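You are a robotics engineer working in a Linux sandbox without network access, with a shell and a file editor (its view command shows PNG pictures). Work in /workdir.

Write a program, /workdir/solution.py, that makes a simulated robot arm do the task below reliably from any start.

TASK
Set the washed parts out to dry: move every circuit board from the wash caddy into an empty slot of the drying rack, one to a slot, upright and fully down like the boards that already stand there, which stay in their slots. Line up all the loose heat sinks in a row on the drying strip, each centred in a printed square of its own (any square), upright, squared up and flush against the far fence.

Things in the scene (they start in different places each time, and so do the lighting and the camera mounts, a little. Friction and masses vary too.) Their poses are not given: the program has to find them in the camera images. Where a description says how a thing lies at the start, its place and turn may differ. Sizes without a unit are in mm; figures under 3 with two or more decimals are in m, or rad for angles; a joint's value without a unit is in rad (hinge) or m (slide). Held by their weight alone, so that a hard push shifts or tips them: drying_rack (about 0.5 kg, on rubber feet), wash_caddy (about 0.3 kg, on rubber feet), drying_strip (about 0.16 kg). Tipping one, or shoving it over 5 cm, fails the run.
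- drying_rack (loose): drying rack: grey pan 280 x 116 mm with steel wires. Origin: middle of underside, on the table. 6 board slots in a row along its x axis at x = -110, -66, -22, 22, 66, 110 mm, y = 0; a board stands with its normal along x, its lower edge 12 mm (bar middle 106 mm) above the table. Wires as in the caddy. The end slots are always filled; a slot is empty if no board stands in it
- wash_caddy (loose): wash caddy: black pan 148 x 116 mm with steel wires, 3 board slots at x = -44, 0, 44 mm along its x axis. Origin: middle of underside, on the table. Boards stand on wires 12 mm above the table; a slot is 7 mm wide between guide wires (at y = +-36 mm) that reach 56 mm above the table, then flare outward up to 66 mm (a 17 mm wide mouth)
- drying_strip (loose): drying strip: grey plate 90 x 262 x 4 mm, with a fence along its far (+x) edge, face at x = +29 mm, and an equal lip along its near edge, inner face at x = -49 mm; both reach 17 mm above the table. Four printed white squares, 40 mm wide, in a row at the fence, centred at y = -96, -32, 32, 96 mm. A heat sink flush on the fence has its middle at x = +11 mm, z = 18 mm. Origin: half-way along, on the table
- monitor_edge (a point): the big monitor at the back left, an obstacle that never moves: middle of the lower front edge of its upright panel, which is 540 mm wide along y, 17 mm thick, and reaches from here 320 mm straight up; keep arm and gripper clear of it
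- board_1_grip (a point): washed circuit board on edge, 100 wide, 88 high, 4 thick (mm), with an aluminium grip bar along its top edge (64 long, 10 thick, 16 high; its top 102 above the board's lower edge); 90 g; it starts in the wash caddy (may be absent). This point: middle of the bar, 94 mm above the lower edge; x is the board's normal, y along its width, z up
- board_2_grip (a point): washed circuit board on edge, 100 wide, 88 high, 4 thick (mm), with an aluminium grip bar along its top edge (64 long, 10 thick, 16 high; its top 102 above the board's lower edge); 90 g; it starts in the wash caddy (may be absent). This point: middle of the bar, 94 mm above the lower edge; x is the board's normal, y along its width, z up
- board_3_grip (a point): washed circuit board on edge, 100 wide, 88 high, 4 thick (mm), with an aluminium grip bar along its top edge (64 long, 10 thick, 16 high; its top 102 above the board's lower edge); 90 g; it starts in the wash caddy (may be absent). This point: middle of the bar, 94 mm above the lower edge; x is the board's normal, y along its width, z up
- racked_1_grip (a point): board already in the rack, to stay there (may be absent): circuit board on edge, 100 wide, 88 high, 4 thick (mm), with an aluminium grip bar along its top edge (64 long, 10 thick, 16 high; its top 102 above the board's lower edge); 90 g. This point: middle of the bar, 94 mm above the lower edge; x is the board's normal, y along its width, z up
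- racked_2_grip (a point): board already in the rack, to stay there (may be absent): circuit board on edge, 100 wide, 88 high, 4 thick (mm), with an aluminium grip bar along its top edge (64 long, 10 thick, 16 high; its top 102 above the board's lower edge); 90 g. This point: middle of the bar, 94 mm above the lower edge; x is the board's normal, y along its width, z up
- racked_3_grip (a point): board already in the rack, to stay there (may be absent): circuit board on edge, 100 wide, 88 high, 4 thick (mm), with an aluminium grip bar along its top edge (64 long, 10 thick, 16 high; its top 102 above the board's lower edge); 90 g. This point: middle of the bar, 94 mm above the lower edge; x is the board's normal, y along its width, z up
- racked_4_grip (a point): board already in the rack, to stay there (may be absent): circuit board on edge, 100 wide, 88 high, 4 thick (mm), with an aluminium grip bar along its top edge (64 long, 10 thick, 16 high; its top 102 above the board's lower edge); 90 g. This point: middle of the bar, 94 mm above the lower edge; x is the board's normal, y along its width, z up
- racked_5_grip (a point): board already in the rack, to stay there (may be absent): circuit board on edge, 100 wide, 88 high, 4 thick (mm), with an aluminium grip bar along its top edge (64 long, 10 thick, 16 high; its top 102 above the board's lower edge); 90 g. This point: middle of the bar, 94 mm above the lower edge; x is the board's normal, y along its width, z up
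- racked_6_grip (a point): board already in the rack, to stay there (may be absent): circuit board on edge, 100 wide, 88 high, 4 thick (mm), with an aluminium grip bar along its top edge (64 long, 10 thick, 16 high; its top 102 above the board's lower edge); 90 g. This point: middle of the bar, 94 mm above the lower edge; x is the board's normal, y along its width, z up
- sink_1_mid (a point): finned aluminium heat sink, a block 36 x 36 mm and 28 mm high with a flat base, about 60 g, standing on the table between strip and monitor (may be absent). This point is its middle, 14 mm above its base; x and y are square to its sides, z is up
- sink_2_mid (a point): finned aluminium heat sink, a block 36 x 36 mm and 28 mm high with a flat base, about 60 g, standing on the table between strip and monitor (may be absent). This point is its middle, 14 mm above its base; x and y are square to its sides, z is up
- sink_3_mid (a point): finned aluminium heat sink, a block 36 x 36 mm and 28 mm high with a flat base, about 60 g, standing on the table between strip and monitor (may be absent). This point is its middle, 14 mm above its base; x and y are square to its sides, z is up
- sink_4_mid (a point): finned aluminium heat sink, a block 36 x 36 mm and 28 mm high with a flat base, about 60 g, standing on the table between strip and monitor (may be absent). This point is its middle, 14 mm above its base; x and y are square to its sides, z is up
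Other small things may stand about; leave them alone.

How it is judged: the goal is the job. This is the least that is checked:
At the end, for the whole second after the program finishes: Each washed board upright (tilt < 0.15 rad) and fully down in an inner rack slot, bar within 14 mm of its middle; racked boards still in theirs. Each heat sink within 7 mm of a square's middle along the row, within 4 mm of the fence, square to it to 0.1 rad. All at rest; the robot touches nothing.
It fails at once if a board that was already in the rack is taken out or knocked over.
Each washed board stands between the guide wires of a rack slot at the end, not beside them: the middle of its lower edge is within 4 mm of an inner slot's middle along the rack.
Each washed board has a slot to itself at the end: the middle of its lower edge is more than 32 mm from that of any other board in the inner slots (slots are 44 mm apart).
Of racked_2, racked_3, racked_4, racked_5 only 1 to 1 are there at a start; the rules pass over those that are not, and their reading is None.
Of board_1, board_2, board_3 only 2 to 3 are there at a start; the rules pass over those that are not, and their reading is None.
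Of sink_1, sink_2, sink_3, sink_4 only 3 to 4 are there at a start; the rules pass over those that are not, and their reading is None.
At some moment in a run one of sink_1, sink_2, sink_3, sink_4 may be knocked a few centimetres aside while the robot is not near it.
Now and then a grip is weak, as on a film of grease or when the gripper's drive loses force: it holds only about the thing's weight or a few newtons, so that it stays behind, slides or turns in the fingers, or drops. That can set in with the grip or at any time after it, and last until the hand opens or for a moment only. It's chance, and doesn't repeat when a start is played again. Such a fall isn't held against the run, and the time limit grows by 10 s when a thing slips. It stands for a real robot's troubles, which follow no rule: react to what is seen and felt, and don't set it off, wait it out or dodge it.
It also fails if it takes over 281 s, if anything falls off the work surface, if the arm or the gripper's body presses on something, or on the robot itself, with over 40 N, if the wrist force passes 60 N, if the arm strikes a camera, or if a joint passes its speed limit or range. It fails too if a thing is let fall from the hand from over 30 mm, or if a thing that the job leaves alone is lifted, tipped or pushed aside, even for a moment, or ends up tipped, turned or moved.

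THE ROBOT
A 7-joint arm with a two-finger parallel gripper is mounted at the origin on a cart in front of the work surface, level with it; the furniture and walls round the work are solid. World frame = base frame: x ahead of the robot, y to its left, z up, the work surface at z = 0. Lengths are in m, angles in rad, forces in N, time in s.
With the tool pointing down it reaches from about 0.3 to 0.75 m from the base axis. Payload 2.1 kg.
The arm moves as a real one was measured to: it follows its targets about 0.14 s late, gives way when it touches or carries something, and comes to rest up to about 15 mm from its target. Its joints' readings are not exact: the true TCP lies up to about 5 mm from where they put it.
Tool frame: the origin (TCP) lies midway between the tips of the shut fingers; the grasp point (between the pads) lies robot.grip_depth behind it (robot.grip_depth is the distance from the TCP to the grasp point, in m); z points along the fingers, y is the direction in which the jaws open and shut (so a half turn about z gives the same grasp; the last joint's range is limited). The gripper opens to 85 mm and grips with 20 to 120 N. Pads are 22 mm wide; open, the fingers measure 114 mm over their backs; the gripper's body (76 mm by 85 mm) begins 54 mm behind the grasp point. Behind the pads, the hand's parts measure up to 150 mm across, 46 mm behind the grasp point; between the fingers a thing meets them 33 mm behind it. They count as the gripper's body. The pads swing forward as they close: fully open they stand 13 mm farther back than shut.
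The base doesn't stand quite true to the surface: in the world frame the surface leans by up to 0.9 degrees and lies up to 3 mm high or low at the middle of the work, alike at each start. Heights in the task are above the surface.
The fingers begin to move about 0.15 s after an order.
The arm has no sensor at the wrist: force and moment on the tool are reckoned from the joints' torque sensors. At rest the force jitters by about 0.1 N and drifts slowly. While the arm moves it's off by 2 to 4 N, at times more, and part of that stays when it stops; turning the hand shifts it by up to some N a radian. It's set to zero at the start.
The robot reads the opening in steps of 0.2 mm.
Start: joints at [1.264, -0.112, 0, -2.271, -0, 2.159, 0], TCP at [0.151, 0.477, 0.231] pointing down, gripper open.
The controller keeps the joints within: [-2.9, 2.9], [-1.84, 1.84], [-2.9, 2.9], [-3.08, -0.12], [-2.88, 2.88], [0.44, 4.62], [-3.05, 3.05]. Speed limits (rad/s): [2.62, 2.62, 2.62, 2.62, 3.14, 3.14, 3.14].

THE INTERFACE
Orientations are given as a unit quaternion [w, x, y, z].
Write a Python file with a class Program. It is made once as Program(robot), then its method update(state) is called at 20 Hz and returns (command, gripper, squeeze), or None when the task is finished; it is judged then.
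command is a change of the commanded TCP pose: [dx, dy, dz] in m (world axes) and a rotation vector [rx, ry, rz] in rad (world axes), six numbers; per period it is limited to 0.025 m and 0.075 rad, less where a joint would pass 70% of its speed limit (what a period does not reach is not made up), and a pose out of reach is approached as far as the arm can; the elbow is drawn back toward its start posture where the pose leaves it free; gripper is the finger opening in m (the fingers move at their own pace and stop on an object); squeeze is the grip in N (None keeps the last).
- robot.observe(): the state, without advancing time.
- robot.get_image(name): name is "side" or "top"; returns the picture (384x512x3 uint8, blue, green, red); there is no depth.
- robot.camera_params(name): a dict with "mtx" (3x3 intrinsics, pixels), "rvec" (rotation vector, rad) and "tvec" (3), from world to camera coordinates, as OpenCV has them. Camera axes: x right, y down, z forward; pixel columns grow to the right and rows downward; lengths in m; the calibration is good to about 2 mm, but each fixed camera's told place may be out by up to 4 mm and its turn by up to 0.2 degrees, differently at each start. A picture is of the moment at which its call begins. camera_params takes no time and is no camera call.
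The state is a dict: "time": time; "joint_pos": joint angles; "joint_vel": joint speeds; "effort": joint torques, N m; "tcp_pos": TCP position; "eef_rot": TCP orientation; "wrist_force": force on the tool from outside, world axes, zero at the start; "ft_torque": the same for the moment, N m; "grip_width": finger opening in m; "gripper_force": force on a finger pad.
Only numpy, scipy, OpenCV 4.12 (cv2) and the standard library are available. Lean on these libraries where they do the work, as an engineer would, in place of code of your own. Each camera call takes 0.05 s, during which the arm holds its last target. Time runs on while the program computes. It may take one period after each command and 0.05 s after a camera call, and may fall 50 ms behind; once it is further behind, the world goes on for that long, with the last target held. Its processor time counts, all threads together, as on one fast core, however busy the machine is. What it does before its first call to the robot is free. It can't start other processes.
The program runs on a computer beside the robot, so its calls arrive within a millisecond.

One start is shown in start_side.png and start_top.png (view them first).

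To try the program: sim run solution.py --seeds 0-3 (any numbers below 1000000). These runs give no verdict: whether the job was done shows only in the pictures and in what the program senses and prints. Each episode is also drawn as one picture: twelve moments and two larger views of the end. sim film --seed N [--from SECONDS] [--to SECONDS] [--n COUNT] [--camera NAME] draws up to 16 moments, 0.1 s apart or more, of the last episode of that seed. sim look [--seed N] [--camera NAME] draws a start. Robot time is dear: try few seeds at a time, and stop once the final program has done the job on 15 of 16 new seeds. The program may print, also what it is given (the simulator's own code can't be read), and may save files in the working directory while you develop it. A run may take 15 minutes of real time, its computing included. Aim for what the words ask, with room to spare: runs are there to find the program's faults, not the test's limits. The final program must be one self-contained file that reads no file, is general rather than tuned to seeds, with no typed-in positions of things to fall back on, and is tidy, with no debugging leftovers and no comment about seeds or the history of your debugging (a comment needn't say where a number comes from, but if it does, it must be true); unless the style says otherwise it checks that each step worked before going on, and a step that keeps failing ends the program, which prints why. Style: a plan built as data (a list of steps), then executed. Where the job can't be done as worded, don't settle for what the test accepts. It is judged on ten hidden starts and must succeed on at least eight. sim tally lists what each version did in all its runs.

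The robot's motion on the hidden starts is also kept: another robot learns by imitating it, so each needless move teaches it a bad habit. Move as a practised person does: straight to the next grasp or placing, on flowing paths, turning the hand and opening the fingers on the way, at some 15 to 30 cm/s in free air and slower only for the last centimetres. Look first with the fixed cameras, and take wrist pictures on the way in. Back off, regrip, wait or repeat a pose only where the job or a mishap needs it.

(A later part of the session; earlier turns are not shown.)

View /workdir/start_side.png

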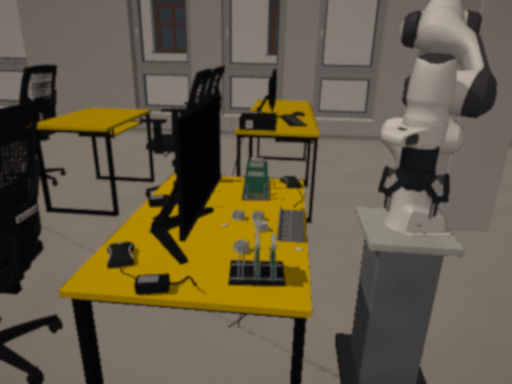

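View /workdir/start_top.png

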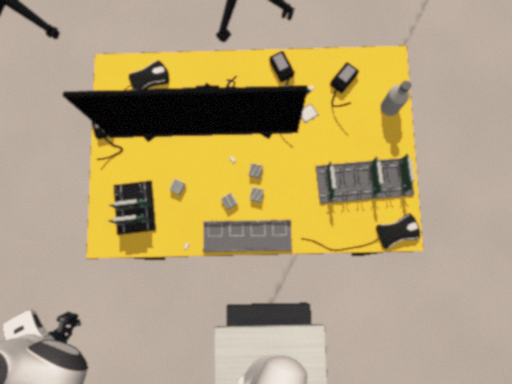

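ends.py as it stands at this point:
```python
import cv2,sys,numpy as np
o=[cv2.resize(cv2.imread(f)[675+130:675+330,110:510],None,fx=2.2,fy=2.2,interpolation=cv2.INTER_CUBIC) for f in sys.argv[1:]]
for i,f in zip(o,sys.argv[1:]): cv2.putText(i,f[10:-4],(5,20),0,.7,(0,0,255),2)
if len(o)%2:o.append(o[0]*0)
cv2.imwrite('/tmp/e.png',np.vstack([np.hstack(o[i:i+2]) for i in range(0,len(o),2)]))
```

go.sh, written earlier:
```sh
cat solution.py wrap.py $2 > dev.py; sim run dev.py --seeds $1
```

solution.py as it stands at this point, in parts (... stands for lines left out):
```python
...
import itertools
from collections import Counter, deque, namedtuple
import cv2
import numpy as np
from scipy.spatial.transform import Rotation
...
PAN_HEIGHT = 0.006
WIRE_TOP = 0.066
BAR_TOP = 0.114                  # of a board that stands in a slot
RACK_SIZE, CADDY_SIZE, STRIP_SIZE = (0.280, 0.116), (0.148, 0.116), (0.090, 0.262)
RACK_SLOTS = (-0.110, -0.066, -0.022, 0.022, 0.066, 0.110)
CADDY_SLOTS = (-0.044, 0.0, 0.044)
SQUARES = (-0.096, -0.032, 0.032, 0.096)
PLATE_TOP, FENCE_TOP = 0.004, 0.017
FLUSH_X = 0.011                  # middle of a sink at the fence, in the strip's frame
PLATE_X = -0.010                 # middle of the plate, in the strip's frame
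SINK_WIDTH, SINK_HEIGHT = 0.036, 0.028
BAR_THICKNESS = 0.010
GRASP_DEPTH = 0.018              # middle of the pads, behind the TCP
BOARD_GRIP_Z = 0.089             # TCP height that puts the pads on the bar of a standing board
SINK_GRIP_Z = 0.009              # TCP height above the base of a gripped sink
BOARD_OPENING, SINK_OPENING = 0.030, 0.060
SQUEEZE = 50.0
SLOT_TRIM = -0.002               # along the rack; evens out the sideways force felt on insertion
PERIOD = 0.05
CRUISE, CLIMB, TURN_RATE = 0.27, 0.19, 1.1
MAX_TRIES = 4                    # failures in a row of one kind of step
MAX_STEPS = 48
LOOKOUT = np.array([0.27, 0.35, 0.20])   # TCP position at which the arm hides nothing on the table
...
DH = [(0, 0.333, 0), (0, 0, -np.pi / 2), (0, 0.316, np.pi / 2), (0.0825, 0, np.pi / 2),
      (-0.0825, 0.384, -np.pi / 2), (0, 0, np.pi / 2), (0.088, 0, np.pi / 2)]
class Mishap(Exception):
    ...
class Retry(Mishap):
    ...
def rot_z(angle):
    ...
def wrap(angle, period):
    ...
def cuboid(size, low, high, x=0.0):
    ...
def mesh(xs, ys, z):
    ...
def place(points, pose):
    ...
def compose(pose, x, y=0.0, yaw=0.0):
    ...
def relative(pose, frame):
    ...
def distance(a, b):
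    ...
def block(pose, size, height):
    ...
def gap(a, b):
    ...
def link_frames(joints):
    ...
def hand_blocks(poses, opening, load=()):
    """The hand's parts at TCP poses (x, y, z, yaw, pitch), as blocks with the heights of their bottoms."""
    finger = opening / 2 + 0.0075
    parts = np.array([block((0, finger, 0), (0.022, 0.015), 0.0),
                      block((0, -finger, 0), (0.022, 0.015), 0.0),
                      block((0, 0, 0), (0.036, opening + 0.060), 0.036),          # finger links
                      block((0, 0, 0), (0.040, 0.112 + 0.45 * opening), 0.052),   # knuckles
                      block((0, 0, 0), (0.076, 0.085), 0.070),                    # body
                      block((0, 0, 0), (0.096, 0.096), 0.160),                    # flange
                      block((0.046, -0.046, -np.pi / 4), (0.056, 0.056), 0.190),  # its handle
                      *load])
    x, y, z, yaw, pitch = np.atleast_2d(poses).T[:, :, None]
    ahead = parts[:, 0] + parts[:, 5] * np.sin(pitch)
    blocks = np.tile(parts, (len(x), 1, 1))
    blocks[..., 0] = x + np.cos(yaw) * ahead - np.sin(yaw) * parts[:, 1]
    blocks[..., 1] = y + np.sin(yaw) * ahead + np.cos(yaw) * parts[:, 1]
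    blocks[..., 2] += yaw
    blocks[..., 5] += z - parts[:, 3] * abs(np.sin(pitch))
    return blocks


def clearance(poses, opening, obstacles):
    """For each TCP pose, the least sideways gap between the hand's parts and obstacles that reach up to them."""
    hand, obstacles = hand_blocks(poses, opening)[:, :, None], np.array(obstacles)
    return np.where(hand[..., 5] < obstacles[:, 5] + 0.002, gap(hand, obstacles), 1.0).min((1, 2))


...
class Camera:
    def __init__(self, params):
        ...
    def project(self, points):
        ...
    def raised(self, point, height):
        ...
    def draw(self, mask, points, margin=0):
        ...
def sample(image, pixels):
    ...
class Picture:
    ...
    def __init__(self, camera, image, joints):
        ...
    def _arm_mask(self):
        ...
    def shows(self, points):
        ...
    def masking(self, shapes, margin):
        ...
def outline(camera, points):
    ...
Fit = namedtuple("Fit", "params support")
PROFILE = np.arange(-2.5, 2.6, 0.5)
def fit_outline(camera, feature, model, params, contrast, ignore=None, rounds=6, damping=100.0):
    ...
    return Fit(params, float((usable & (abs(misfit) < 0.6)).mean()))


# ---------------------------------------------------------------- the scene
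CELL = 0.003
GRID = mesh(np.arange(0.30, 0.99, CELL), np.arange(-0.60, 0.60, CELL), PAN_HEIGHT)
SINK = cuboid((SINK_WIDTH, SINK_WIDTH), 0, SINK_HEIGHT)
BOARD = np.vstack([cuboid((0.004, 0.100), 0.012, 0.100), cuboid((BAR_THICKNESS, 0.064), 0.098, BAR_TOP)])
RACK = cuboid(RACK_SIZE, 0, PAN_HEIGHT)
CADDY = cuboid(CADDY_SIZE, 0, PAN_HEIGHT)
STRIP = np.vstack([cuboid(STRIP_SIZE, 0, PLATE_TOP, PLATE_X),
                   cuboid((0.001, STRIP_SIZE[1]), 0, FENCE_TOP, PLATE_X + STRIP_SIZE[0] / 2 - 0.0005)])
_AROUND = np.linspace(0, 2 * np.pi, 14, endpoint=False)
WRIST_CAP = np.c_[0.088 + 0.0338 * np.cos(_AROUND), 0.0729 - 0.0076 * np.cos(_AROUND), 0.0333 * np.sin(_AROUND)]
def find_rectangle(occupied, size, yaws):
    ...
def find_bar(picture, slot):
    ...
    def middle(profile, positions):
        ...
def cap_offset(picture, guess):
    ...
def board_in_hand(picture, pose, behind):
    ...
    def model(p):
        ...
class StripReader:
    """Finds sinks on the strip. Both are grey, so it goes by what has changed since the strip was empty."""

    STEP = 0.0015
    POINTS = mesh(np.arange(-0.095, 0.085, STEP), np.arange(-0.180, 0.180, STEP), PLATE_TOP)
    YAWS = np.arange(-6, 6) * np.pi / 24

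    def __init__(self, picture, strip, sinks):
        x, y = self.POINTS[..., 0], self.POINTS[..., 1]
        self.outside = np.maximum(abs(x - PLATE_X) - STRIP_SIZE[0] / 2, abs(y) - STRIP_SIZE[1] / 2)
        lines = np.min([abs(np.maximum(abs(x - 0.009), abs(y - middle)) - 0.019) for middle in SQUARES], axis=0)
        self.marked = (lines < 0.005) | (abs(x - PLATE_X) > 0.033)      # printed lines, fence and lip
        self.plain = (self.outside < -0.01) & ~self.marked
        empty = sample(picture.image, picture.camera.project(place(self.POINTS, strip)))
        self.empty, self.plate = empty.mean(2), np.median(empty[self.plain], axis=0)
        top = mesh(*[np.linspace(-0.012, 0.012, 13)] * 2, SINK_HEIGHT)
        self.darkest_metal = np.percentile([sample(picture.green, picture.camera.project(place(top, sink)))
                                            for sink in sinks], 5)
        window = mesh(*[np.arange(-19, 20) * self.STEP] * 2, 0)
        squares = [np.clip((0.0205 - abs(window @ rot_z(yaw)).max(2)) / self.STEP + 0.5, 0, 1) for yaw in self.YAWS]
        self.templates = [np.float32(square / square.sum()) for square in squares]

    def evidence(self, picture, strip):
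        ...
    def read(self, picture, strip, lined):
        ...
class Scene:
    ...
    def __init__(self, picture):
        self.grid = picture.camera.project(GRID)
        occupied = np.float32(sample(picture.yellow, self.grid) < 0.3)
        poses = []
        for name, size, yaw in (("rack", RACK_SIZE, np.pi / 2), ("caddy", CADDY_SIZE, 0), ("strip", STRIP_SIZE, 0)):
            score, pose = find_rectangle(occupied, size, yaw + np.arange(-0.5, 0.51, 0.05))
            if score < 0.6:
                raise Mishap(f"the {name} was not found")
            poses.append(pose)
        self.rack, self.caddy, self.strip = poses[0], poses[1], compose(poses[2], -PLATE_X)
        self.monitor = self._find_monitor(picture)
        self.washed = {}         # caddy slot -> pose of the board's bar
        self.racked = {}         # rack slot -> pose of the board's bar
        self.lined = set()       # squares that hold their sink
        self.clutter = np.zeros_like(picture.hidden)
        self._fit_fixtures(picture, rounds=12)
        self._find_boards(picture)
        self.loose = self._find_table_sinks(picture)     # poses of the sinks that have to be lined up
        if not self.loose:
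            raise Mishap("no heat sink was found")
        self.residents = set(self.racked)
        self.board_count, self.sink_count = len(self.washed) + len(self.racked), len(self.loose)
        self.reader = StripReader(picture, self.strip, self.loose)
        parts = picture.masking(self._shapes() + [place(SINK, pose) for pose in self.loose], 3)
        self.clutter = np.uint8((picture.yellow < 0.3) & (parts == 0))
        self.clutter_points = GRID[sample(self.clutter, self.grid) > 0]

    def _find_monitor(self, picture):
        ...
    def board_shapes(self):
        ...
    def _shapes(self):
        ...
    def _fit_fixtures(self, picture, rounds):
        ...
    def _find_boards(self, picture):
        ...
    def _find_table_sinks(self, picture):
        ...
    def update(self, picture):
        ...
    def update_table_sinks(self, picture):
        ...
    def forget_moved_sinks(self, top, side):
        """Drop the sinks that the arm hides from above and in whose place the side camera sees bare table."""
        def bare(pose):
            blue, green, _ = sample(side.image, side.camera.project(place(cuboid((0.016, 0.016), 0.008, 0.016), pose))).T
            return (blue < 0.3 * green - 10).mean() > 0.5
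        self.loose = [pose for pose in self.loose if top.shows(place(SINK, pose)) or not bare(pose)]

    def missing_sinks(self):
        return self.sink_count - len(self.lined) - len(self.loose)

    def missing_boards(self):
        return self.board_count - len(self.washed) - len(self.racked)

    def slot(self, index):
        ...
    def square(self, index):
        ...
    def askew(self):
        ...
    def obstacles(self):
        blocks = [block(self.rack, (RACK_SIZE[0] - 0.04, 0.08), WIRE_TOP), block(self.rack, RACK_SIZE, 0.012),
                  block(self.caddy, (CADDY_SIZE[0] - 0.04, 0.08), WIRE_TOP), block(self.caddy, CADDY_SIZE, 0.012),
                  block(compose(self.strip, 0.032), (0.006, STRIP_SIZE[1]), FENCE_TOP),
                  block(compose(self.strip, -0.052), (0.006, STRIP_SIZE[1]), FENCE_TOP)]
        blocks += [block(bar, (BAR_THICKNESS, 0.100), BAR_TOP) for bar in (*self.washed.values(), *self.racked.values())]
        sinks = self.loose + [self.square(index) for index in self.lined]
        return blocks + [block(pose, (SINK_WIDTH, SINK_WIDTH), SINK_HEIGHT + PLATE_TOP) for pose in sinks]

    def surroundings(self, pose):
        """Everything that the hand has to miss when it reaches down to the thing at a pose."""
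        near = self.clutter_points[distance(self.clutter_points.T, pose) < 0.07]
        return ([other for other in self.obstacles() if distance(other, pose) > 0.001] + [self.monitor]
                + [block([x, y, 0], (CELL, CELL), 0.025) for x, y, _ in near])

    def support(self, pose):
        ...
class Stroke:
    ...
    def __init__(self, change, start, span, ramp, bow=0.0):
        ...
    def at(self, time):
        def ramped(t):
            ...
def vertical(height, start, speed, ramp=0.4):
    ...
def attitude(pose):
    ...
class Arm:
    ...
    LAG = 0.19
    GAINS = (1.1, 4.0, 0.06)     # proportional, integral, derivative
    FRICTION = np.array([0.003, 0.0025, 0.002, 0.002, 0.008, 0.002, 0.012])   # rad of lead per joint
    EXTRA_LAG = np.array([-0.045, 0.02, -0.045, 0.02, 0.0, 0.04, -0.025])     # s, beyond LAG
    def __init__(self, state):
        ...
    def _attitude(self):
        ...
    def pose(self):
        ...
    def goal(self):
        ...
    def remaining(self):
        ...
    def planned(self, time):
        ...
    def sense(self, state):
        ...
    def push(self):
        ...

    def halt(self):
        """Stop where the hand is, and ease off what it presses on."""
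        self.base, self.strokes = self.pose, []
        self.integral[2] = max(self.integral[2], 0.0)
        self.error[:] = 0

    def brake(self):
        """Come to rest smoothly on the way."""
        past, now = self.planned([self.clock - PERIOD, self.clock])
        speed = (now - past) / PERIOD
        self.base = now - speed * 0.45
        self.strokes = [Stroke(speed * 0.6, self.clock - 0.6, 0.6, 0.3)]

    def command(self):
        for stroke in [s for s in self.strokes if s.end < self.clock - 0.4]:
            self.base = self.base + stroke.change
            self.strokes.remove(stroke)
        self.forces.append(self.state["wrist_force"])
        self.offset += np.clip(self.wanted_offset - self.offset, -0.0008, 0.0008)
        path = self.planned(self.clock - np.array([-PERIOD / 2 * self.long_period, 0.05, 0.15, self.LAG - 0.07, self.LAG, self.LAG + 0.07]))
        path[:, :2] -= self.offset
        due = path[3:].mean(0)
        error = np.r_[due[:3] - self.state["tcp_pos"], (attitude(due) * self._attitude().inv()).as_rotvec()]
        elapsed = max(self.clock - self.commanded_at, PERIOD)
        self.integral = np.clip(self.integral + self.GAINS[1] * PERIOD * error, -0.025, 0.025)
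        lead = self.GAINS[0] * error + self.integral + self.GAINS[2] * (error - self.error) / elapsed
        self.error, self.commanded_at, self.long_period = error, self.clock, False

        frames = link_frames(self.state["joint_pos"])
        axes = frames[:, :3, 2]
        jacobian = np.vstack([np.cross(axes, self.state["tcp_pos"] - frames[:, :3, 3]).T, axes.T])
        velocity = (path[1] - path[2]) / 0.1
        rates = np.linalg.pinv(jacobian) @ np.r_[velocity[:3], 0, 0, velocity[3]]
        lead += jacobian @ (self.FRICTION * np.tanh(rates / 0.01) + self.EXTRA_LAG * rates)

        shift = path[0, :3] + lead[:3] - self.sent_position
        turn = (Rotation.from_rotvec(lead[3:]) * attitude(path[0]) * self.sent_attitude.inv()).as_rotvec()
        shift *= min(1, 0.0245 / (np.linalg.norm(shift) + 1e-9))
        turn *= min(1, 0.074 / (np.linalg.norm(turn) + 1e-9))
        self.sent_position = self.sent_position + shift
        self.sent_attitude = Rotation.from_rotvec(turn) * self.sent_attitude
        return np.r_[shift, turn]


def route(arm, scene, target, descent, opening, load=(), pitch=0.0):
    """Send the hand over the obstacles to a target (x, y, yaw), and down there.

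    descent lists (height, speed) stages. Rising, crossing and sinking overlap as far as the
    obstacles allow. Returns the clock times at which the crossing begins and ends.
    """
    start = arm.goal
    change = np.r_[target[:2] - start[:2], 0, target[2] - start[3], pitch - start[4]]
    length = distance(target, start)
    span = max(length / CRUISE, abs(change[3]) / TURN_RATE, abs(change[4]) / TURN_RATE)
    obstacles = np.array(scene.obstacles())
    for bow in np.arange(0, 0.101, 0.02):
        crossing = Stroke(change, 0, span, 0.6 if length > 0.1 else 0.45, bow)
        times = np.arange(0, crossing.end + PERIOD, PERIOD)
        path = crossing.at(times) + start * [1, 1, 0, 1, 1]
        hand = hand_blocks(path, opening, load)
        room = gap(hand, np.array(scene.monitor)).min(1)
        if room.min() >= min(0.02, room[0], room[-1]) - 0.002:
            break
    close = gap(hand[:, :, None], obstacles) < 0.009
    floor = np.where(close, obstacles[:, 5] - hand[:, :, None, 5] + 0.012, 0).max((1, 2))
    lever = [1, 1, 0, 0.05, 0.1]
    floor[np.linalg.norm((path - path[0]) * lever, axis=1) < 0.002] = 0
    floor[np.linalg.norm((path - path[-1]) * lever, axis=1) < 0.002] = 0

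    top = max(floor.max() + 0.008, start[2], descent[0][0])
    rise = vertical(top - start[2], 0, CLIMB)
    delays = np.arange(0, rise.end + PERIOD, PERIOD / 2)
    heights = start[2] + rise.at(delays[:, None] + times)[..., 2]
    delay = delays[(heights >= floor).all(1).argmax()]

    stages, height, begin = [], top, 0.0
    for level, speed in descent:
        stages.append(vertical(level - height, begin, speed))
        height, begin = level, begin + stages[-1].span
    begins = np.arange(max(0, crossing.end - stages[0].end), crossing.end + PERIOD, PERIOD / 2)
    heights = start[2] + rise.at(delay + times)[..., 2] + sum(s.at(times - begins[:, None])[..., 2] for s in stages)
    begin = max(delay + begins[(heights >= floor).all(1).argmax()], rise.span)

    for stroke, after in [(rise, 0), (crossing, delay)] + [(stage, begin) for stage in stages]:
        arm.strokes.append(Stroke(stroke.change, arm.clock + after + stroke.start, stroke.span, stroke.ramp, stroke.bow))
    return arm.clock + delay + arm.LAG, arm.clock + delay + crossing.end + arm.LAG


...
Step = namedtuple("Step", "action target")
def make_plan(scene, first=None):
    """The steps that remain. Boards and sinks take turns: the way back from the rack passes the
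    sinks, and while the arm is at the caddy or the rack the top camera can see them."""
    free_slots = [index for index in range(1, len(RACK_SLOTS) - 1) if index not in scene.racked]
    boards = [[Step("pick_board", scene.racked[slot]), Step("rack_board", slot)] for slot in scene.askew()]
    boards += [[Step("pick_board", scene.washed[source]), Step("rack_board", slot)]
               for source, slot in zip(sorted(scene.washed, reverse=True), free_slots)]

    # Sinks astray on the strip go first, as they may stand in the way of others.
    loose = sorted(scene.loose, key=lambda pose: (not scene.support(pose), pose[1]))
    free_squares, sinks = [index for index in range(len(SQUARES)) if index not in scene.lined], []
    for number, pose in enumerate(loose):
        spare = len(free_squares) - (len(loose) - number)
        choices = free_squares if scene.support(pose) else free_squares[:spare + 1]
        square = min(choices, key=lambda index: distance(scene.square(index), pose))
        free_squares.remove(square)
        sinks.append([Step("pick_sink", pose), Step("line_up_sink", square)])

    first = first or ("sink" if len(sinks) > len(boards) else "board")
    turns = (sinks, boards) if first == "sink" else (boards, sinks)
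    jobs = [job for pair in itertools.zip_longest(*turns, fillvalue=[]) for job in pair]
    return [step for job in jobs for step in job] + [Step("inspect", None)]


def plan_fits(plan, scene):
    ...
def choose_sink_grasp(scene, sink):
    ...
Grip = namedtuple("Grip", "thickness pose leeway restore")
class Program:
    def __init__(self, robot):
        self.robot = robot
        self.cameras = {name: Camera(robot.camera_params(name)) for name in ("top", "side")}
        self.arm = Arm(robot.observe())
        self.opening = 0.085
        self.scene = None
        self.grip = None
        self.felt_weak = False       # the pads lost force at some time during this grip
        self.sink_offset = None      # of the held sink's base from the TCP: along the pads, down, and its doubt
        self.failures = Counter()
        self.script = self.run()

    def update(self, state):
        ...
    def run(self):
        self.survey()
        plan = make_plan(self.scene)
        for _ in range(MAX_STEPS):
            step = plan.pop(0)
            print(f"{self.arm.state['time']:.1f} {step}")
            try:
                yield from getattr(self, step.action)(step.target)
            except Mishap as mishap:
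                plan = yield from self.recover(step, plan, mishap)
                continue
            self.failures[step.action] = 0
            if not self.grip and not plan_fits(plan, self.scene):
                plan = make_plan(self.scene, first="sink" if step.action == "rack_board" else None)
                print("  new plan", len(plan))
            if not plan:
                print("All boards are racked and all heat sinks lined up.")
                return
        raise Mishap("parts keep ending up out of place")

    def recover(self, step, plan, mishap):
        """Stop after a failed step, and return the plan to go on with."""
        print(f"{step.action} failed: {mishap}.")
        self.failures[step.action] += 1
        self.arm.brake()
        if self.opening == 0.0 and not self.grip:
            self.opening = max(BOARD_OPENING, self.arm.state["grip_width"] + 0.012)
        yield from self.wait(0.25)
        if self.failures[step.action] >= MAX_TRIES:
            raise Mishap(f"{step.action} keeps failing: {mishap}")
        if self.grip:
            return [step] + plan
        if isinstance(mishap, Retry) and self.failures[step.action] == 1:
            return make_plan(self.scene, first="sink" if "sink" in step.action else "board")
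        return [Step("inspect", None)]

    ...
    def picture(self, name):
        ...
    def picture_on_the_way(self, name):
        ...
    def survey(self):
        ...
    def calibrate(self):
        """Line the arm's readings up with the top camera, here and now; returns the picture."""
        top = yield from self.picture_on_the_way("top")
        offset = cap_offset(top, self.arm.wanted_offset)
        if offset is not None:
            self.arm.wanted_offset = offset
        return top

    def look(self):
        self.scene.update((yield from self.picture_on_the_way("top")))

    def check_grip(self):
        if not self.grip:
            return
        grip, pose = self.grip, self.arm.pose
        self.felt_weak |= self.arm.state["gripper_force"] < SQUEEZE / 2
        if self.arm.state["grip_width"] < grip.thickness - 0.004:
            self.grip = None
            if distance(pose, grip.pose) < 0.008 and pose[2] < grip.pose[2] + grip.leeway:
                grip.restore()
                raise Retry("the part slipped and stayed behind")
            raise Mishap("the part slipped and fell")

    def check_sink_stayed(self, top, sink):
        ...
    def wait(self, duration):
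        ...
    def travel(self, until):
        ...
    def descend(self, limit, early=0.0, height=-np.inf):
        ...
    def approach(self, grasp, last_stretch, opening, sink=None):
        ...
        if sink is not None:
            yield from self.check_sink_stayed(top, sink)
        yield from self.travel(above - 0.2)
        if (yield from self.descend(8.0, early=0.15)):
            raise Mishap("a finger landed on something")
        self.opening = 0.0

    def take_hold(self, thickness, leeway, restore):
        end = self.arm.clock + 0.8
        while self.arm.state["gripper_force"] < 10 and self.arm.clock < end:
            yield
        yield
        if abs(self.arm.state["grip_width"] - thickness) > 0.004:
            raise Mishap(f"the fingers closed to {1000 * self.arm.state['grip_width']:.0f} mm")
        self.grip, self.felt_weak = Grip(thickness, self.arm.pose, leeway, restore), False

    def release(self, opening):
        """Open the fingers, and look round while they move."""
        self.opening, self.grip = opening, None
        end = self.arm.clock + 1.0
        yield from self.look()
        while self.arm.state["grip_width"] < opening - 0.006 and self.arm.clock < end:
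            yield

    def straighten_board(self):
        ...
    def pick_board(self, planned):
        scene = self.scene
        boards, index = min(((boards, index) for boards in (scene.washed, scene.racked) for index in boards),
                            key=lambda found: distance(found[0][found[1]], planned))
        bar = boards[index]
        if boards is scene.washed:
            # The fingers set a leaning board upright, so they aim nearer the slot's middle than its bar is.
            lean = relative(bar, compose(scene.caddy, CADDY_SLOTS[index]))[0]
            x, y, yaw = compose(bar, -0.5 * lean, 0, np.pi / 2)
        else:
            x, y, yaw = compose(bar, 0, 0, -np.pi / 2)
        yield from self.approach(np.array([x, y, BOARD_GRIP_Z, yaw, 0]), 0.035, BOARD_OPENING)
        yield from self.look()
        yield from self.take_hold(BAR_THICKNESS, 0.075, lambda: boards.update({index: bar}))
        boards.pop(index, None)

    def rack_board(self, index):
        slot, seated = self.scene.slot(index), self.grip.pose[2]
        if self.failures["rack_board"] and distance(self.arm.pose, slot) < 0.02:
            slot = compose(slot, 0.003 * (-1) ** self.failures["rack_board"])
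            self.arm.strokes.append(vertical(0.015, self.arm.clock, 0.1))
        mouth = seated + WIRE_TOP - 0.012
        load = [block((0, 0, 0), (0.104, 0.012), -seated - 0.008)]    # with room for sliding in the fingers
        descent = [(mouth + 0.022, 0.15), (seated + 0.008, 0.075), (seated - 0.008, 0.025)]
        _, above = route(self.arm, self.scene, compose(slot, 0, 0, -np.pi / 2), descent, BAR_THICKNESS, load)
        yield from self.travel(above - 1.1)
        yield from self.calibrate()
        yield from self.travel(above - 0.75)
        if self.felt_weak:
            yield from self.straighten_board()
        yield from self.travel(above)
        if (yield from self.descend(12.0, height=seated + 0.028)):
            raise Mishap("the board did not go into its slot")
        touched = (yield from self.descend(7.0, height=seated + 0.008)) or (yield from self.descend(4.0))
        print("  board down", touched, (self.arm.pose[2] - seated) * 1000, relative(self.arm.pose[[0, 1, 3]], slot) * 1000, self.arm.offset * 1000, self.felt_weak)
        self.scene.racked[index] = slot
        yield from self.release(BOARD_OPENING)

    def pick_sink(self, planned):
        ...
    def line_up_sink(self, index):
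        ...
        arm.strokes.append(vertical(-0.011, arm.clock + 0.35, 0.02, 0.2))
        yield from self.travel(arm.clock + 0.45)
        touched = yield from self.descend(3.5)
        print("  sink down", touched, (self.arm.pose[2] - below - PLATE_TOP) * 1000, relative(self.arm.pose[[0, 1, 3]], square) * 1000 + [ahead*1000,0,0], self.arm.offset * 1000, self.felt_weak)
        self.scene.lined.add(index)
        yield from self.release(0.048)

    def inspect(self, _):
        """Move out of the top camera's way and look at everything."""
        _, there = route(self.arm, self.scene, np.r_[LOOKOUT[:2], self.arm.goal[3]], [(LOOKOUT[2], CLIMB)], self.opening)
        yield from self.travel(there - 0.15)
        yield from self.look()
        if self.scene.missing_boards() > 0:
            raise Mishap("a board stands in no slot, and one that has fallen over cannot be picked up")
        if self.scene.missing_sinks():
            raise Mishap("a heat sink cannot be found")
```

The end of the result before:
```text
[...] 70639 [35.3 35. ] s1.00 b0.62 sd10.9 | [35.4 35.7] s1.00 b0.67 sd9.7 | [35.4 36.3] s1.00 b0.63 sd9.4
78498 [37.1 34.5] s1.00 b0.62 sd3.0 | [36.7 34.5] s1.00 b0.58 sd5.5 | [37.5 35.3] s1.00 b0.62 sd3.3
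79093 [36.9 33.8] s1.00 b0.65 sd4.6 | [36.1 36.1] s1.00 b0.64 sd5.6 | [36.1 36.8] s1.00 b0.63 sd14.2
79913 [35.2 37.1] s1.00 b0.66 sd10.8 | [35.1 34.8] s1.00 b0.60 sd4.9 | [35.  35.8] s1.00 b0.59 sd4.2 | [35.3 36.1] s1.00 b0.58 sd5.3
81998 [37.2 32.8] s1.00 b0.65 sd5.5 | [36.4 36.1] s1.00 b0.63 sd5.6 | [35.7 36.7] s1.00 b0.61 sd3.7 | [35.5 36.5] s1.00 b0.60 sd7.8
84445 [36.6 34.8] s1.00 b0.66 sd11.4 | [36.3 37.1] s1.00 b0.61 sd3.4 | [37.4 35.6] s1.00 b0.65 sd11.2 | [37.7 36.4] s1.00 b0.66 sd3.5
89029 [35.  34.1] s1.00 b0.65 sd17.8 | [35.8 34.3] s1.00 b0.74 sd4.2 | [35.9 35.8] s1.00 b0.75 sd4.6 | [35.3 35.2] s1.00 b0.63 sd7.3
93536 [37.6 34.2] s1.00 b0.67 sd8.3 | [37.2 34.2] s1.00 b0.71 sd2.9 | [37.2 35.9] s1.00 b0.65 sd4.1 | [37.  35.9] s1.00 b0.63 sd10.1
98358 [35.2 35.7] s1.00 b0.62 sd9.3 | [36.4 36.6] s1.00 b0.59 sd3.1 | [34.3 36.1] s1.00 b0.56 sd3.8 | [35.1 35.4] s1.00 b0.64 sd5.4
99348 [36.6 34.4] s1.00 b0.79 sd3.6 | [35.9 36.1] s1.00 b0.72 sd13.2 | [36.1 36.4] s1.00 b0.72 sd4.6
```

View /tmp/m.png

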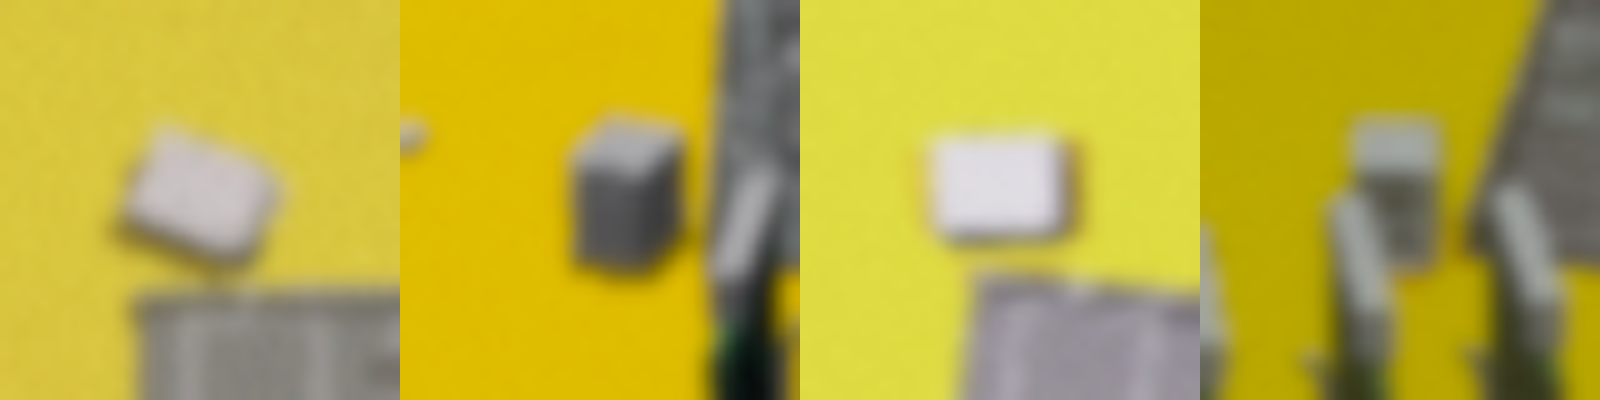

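```bash
cd /workdir; cp solution.py v3.py; python3 - <<'E'
s=open('solution.py').read()
def rep(a,b):
    global s
    assert s.count(a)==1,(s.count(a),a)
    s=s.replace(a,b)
def between(a,b,new):
    global s
    i=s.index(a);j=s.index(b,i) if b else len(s)
    s=s[:i]+new+s[j:]
between("    finger = opening / 2","    return blocks",'''    finger = opening / 2 + 0.0075
    parts = np.array([block((0, finger, 0), (0.022, 0.015), 0.0),
                      block((0, -finger, 0), (0.022, 0.015), 0.0),
                      block((0, 0, 0), (0.036, opening + 0.060), 0.036),          # finger links
                      block((0, 0, 0), (0.040, 0.112 + 0.45 * opening), 0.052),   # knuckles
                      block((0, 0, 0), (0.076, 0.085), 0.070),                    # body
                      block((0, 0, 0), (0.076, 0.085), 0.115),
                      block((0, 0, 0), (0.096, 0.096), 0.160),                    # flange
                      block((0, 0, 0), (0.096, 0.096), 0.260),                    # wrist
                      block((0.046, -0.046, -np.pi / 4), (0.056, 0.056), 0.190),  # the flange's handle
                      *load])
    length = np.r_[0.020, 0.020, 0.016, 0.030, 0.045, 0.045, 0.100, 0.100, 0.040, np.zeros(len(load))]
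    x, y, z, yaw, pitch = np.atleast_2d(poses).T[:, :, None]
    cos, sin = np.cos(pitch), np.sin(pitch)
    ahead = parts[:, 0] * cos + (parts[:, 5] + length / 2) * sin
    blocks = np.tile(parts, (len(x), 1, 1))
    blocks[..., 0] = x + np.cos(yaw) * ahead - np.sin(yaw) * parts[:, 1]
    blocks[..., 1] = y + np.sin(yaw) * ahead + np.cos(yaw) * parts[:, 1]
    blocks[..., 2] += yaw
    blocks[..., 3] = parts[:, 3] * cos + length / 2 * abs(sin)
    blocks[..., 5] = z + parts[:, 5] * cos - parts[:, 3] * abs(sin)
''')
rep("def clearance(poses, opening, obstacles):","def clearance(poses, opening, obstacles, load=()):")
rep("hand_blocks(poses, opening)[:, :, None]","hand_blocks(poses, opening, load)[:, :, None]")
rep("    obstacles = np.array(scene.obstacles())\n","    obstacles = np.array(scene.obstacles() + [block((0, 0, 0), (4, 4), 0.010)])     # keep off the table, too\n")
between("    def brake(self):","    def command",'''    def back_off(self):
        """Come to rest smoothly on the way, and rise clear of whatever is below."""
        past, now = self.planned([self.clock - PERIOD, self.clock])
        speed = (now - past) / PERIOD
        if speed[2] < 0:
            speed[2], now[2] = 0, self.pose[2] - 0.005
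        self.base = now - speed * 0.45
        self.strokes = [Stroke(speed * 0.6, self.clock - 0.6, 0.6, 0.3),
                        vertical(max(0.0, 0.03 - 0.15 * speed[2]), self.clock, CLIMB, 0.2)]

''')
rep("        self.arm.brake()\n","        self.arm.back_off()\n")
rep("        yield from self.wait(0.25)\n","        yield from self.wait(0.45)\n        self.arm.forces.clear()\n")
rep("            self.arm.strokes.append(vertical(0.015, self.arm.clock, 0.1))\n","")
# toppled sinks
rep("        self.clutter = np.zeros_like(picture.hidden)\n","        self.toppled = []        # poses of the loose sinks that lie on a side (x along the short one) or on their fins\n        self.clutter = np.zeros_like(picture.hidden)\n")
rep("        self.reader = StripReader(picture, self.strip, self.loose)\n","        tops = [sample(picture.green, picture.camera.project(place(SINK_TOP, pose))) for pose in self.loose]\n        self.fin_brightness = np.mean(tops)\n        self.reader = StripReader(picture, self.strip, np.percentile(tops, 5))\n")
rep("    def __init__(self, picture, strip, sinks):\n","    def __init__(self, picture, strip, darkest_metal):\n")
between("        top = mesh(*[np.linspace(-0.012","        window = ","        self.darkest_metal = darkest_metal\n")
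rep("BOARD = np.vstack","SINK_TOP = mesh(*[np.linspace(-0.011, 0.011, 12)] * 2, SINK_HEIGHT)\nBOARD = np.vstack")
rep("    def missing_sinks(self):",'''    def find_toppled_sinks(self, picture):
        """A sink that is not upright shows a bright flat face, or an oblong outline."""
        self.toppled = []
        for pose in self.loose:
            top = sample(picture.green, picture.camera.project(place(SINK_TOP, pose)))
            oblong = 0.0
            if not self.support(pose):
                fit = fit_outline(picture.camera, picture.yellow, lambda p: place(cuboid(p[3:], 0, 0.032), p),
                                  [*pose, 0.034, 0.034], 0.25, picture.masking(self._shapes(), 1), 10, 3.0)
                pose, oblong = fit.params[:3], fit.params[3] - fit.params[4]
            print("    shape", pose, oblong, top.mean() / self.fin_brightness)
            if abs(oblong) > 0.006 or top.mean() > 1.3 * self.fin_brightness:
                self.toppled.append(compose(pose, 0, 0, np.pi / 2 * (oblong > 0)))

    def missing_sinks(self):''')
rep("if distance(other, pose) > 0.001]","if distance(other, pose) > 0.006]")
rep('''    free_slots = [index''','''    if scene.toppled:
        return [Step("pick_toppled_sink", scene.toppled[0]), Step("roll_sink", None), Step("inspect", None)]

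    free_slots = [index''')
rep('''            if not self.grip and not plan_fits(plan, self.scene):''','''            if not self.grip and step.action != "roll_sink" and not plan_fits(plan, self.scene):''')
rep("        self.failures = Counter()\n","        self.roll_heading = None     # which way to roll a toppled sink; set once a sink has fallen\n        self.failures = Counter()\n")
rep('''            raise Mishap("the part slipped and fell")''','''            if grip.thickness > BAR_THICKNESS:
                self.roll_heading = np.arctan2(*(grip.pose - self.arm.goal)[[1, 0]])     # it will have tipped forward
            raise Mishap("the part slipped and fell")''')
rep("    def take_hold(self, thickness, leeway, restore):","    def take_hold(self, thickness, leeway, restore, tolerance=0.004):")
rep('''        if abs(self.arm.state["grip_width"] - thickness) > 0.004:
            raise Mishap(f"the fingers closed to {1000 * self.arm.state['grip_width']:.0f} mm")
        self.grip, self.felt_weak = Grip(thickness,''','''        width = self.arm.state["grip_width"]
        if abs(width - thickness) > tolerance:
            raise Mishap(f"the fingers closed to {1000 * width:.0f} mm")
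        self.grip, self.felt_weak = Grip(min(width, thickness),''')
rep("    def inspect(self, _):",'''    def pick_toppled_sink(self, sink):
        """Grip it with the jaws along the axis of the roll, leaning against the roll where there is room."""
        scene = self.scene
        heading = self.roll_heading + wrap(sink[2] - self.roll_heading, np.pi)
        yaw = wrap(heading + np.pi, 2 * np.pi)
        self.roll_sense = 1 if abs(yaw) < 2.4 else -1
        yaw = yaw if self.roll_sense > 0 else wrap(yaw, np.pi)
        poses = np.array([[sink[0], sink[1], scene.support(sink) + height, yaw, self.roll_sense * lean]
                          for height in (0.014, 0.022) for lean in (0.35, 0.2, 0.0)])
        room = clearance(poses, 0.054, scene.surroundings(sink))
        print("  toppled", poses[0], room)
        if room.max() < 0:
            raise Mishap("there is no room for the fingers round a toppled sink")
        yield from self.approach(poses[np.minimum(room, 0.005).argmax()], 0.032, 0.054)
        yield from self.take_hold(0.032, 0.0, lambda: None, tolerance=0.007)
        scene.toppled, scene.loose = [], [other for other in scene.loose if distance(other, sink) > 0.02]

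    def roll_sink(self, _):
        """Set the sink on an edge on free table, tilted past its balance, so that it settles on the next face."""
        scene, pitch = self.scene, -0.8 * self.roll_sense
        yaws = (-0.6, 0.0, 0.6) if self.roll_sense > 0 else (-2.5, 2.5)
        poses = np.array([[*compose(scene.strip, x, y)[:2], 0.020, yaw, pitch]
                          for x in (0.10, 0.125) for y in np.arange(-0.12, 0.121, 0.03) for yaw in yaws])
        load = [block((-0.015 * self.roll_sense, 0, 0), (0.090, 0.040), 0.0)]
        near = [other for other in scene.surroundings(compose(scene.strip, 0.11), 0.2) if other[0] < scene.monitor[0] + 0.001]
        room = clearance(poses, 0.054, near, load)
        spot = poses[(np.minimum(room, 0.02) - 0.02 * distance(poses.T, self.arm.pose)).argmax()]
        print("  roll", spot, room.max())
        _, above = route(self.arm, scene, spot[[0, 1, 3]], [(0.036, 0.12), (0.008, 0.025)], 0.054,
                         [block((0, 0, 0), (0.05, 0.04), -0.016)], pitch)
        yield from self.travel(above)
        yield from self.descend(8.0, height=0.030)
        yield from self.descend(3.5)
        print("  rolled at", self.arm.pose)
        self.roll_heading = spot[3] + np.pi * (self.roll_sense > 0)
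        self.opening, self.grip = 0.054, None
        yield from self.wait(0.6)
        self.arm.strokes.append(vertical(0.04, self.arm.clock, CLIMB))
        yield from self.wait(0.3)

    def inspect(self, _):''')
rep("        self.failures = Counter()\n","        self.roll_sense = 1          # 1 if that is toward the hand's -x, else -1\n        self.failures = Counter()\n")
rep("    def surroundings(self, pose):","    def surroundings(self, pose, radius=0.07):")
rep("pose) < 0.07]","pose) < radius]")
rep('''        yield from self.look()
        if self.scene.missing_boards() > 0:''','''        picture = yield from self.look()
        if self.roll_heading is not None:
            self.scene.find_toppled_sinks(picture)
        if self.scene.missing_boards() > 0:''')
rep('''        self.scene.update((yield from self.picture_on_the_way("top")))''','''        top = yield from self.picture_on_the_way("top")
        self.scene.update(top)
        return top''')
open('solution.py','w').write(s)
E
cat > drop.py <<'E'

_P2=Program
class Program(_P2):
    n=0
    def survey(s):
        super().survey();s.scene.loose.sort(key=lambda p:p[1])
    def line_up_sink(s,i):
        s.n+=1;t=s.arm.clock+[.75,.9][int(s._id)%2]
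        for _ in super().line_up_sink(i):
            if s.n==1 and s.arm.clock>t:
                print('drop',s.arm.pose);s.opening=.046;yield from s.wait(.25);s.opening=0.;s.n+=1
            yield
        if s.n>1: raise SystemExit
    def update(s,st):
        try: return super().update(st)
        except SystemExit: s._save();return None
E
sed -i 's/r=s.reader/r=s.reader/' bench.py; sh go.sh 20-23 drop.py > out.txt; grep -v "printed\|grasp\|square" out.txt|cut -c1-150; python3 ends.py $(grep -o "pics/film.*png" out.txt)
```

View /tmp/e.png

```text
seed 20: ran (14.42 s, 0.07 s of it while the program computed)
  peaks (forces smoothed over 0.04 s; joint_speed as a share of its limit): {'wrist_N': 11.67, 'joint_speed': 0.32}
    log 29674
    0.0 Step(action='pick_sink', target=array([ 0.573,  0.033, -0.074]))
    3.8 Step(action='line_up_sink', target=1)
    drop [ 0.555  0.03   0.043 -0.072  0.001]
    line_up_sink failed: the part slipped and fell.
    5.6 Step(action='inspect', target=None)
        shape [0.584 0.232 0.529] -0.0017918422188563168 1.0433074
        shape [ 0.497  0.019 -0.041] -0.0011010002854278944 0.9810071
        shape [0.523 0.18  0.006] 0.00019308852175599356 0.99873066
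      new plan 11
    7.7 Step(action='pick_sink', target=array([ 0.497,  0.019, -0.05 ]))
    10.7 Step(action='line_up_sink', target=1)
      sink down True -1.0063979513723758 [ 1.915 -0.074 -2.037] [ 0.928 -6.08 ] False
seed 21: ran (22.87 s, 0.07 s of it while the program computed)
  peaks (forces smoothed over 0.04 s; joint_speed as a share of its limit): {'wrist_N': 17.66, 'joint_speed': 0.34}
    log 55219
    0.0 Step(action='pick_board', target=array([ 0.508,  0.392, -0.105]))
    2.9 Step(action='rack_board', target=1)
      board down True 0.2162420588161379 [   -0.122    -0.392 -1572.325] [ 3.971 -0.633] False
    8.4 Step(action='pick_sink', target=array([0.603, 0.008, 0.288]))
    11.6 Step(action='line_up_sink', target=1)
    drop [0.556 0.022 0.046 0.15  0.   ]
    line_up_sink failed: the hand met something on its way.
    13.5 Step(action='line_up_sink', target=1)
    line_up_sink failed: the part slipped and fell.
    13.9 Step(action='inspect', target=None)
        stray 0.85739577 [ 0.007 -0.038] 0.0
        shape [0.607 0.22  0.197] -0.00099960363891919 1.0053272
        shape [ 0.59   0.111 -0.137] 0.0006274217461054998 1.0258325
        shape [0.516 0.025 0.041] 0.0 1.081464
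      new plan 11
    16.1 Step(action='pick_sink', target=array([0.516, 0.025, 0.041]))
    19.1 Step(action='line_up_sink', target=1)
      sink down True -0.770970786842351 [7.827 0.144 0.46 ] [6.132 2.363] False
seed 22: ran (22.67 s, 0.07 s of it while the program computed)
  peaks (forces smoothed over 0.04 s; joint_speed as a share of its limit): {'wrist_N': 7.33, 'joint_speed': 0.38}
    log 21787
    0.0 Step(action='pick_board', target=array([0.54 , 0.42 , 0.216]))
    3.0 Step(action='rack_board', target=1)
      board down True 0.342161665295701 [   -0.271    -0.651 -1572.084] [-0.168 -4.828] False
    8.7 Step(action='pick_sink', target=array([ 0.559, -0.008, -1.007]))
    11.8 Step(action='line_up_sink', target=1)
    drop [0.517 0.005 0.047 0.335 0.002]
    line_up_sink failed: the part slipped and fell.
    13.8 Step(action='inspect', target=None)
        shape [0.537 0.212 0.39 ] -0.0008929038890059318 0.9698337
        shape [ 0.492  0.023 -0.197] -0.0027210441651114095 1.1418616
        shape [ 0.586  0.144 -0.077] -0.000453796948211356 1.0057874
      new plan 11
    15.8 Step(action='pick_sink', target=array([ 0.492,  0.023, -0.205]))
    18.8 Step(action='line_up_sink', target=1)
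      sink down True -2.4847174522662114 [ 2.809 -0.268  0.413] [ 2.457 -3.011] True
seed 23: ran (29.18 s, 0.13 s of it while the program computed)
  peaks (forces smoothed over 0.04 s; joint_speed as a share of its limit): {'wrist_N': 31.09, 'joint_speed': 0.73}
    log 84445
    0.0 Step(action='pick_sink', target=array([ 0.536, -0.008,  0.388]))
    3.9 Step(action='line_up_sink', target=0)
    drop [ 0.499 -0.017  0.045  0.241  0.001]
    line_up_sink failed: the part slipped and fell.
    5.8 Step(action='inspect', target=None)
        stray 0.87985736 [-0.    -0.079] 0.0
        stray 0.73339283 [-0.034  0.092] 0.0
        stray 0.42489052 [-0.04   0.057] 0.0
        shape [ 0.547  0.259 -0.048] 0.0020986604689437263 1.0283716
        shape [ 0.61   0.043 -0.212] -0.0013034134164542077 0.97744995
        shape [0.554 0.172 0.018] 0.001746390701061959 1.021019
        shape [ 0.427 -0.017 -0.041] 0.0 1.5197471
      new plan 3
    8.1 Step(action='pick_toppled_sink', target=array([ 0.427, -0.017, -0.041]))
      toppled [ 0.427 -0.017  0.018 -0.041 -0.35 ] [0.019 0.018 0.018 0.108 0.096 0.082]
    11.0 Step(action='roll_sink', target=None)
      roll [ 0.529  0.028  0.02  -2.5    0.8  ] 0.019948780231484036
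      rolled at [ 0.528  0.028  0.02  -2.445  0.772]
    15.9 Step(action='inspect', target=None)
        stray 0.725154 [-0.034  0.095] 0.0
        stray 0.5091963 [-0.039  0.06 ] 0.0
        shape [ 0.522  0.02  -0.834] -0.001003686333118349 1.0696843
        shape [ 0.547  0.259 -0.047] 0.0020097752792620494 1.0267729
        shape [ 0.61   0.043 -0.215] -0.0012754551132736769 0.9762997
        shape [0.554 0.172 0.021] 0.0017393157080616214 1.0191126
      new plan 13
    18.1 Step(action='pick_sink', target=array([ 0.523,  0.02 , -0.842]))
    22.5 Step(action='line_up_sink', target=0)
    line_up_sink failed: the hand met something on its way.
    24.6 Step(action='line_up_sink', target=0)
    line_up_sink failed: the hand met something on its way.
    26.2 Step(action='line_up_sink', target=0)
      sink down True 0.5798311233187158 [-3.866 -0.987 47.39 ] [ 0.581 -3.972] False
seed 20 drawn, picture: /workdir/pics/film_52_20.png
seed 21 drawn, picture: /workdir/pics/film_52_21.png
seed 22 drawn, picture: /workdir/pics/film_52_22.png
seed 23 drawn, picture: /workdir/pics/film_52_23.png
4 run
```

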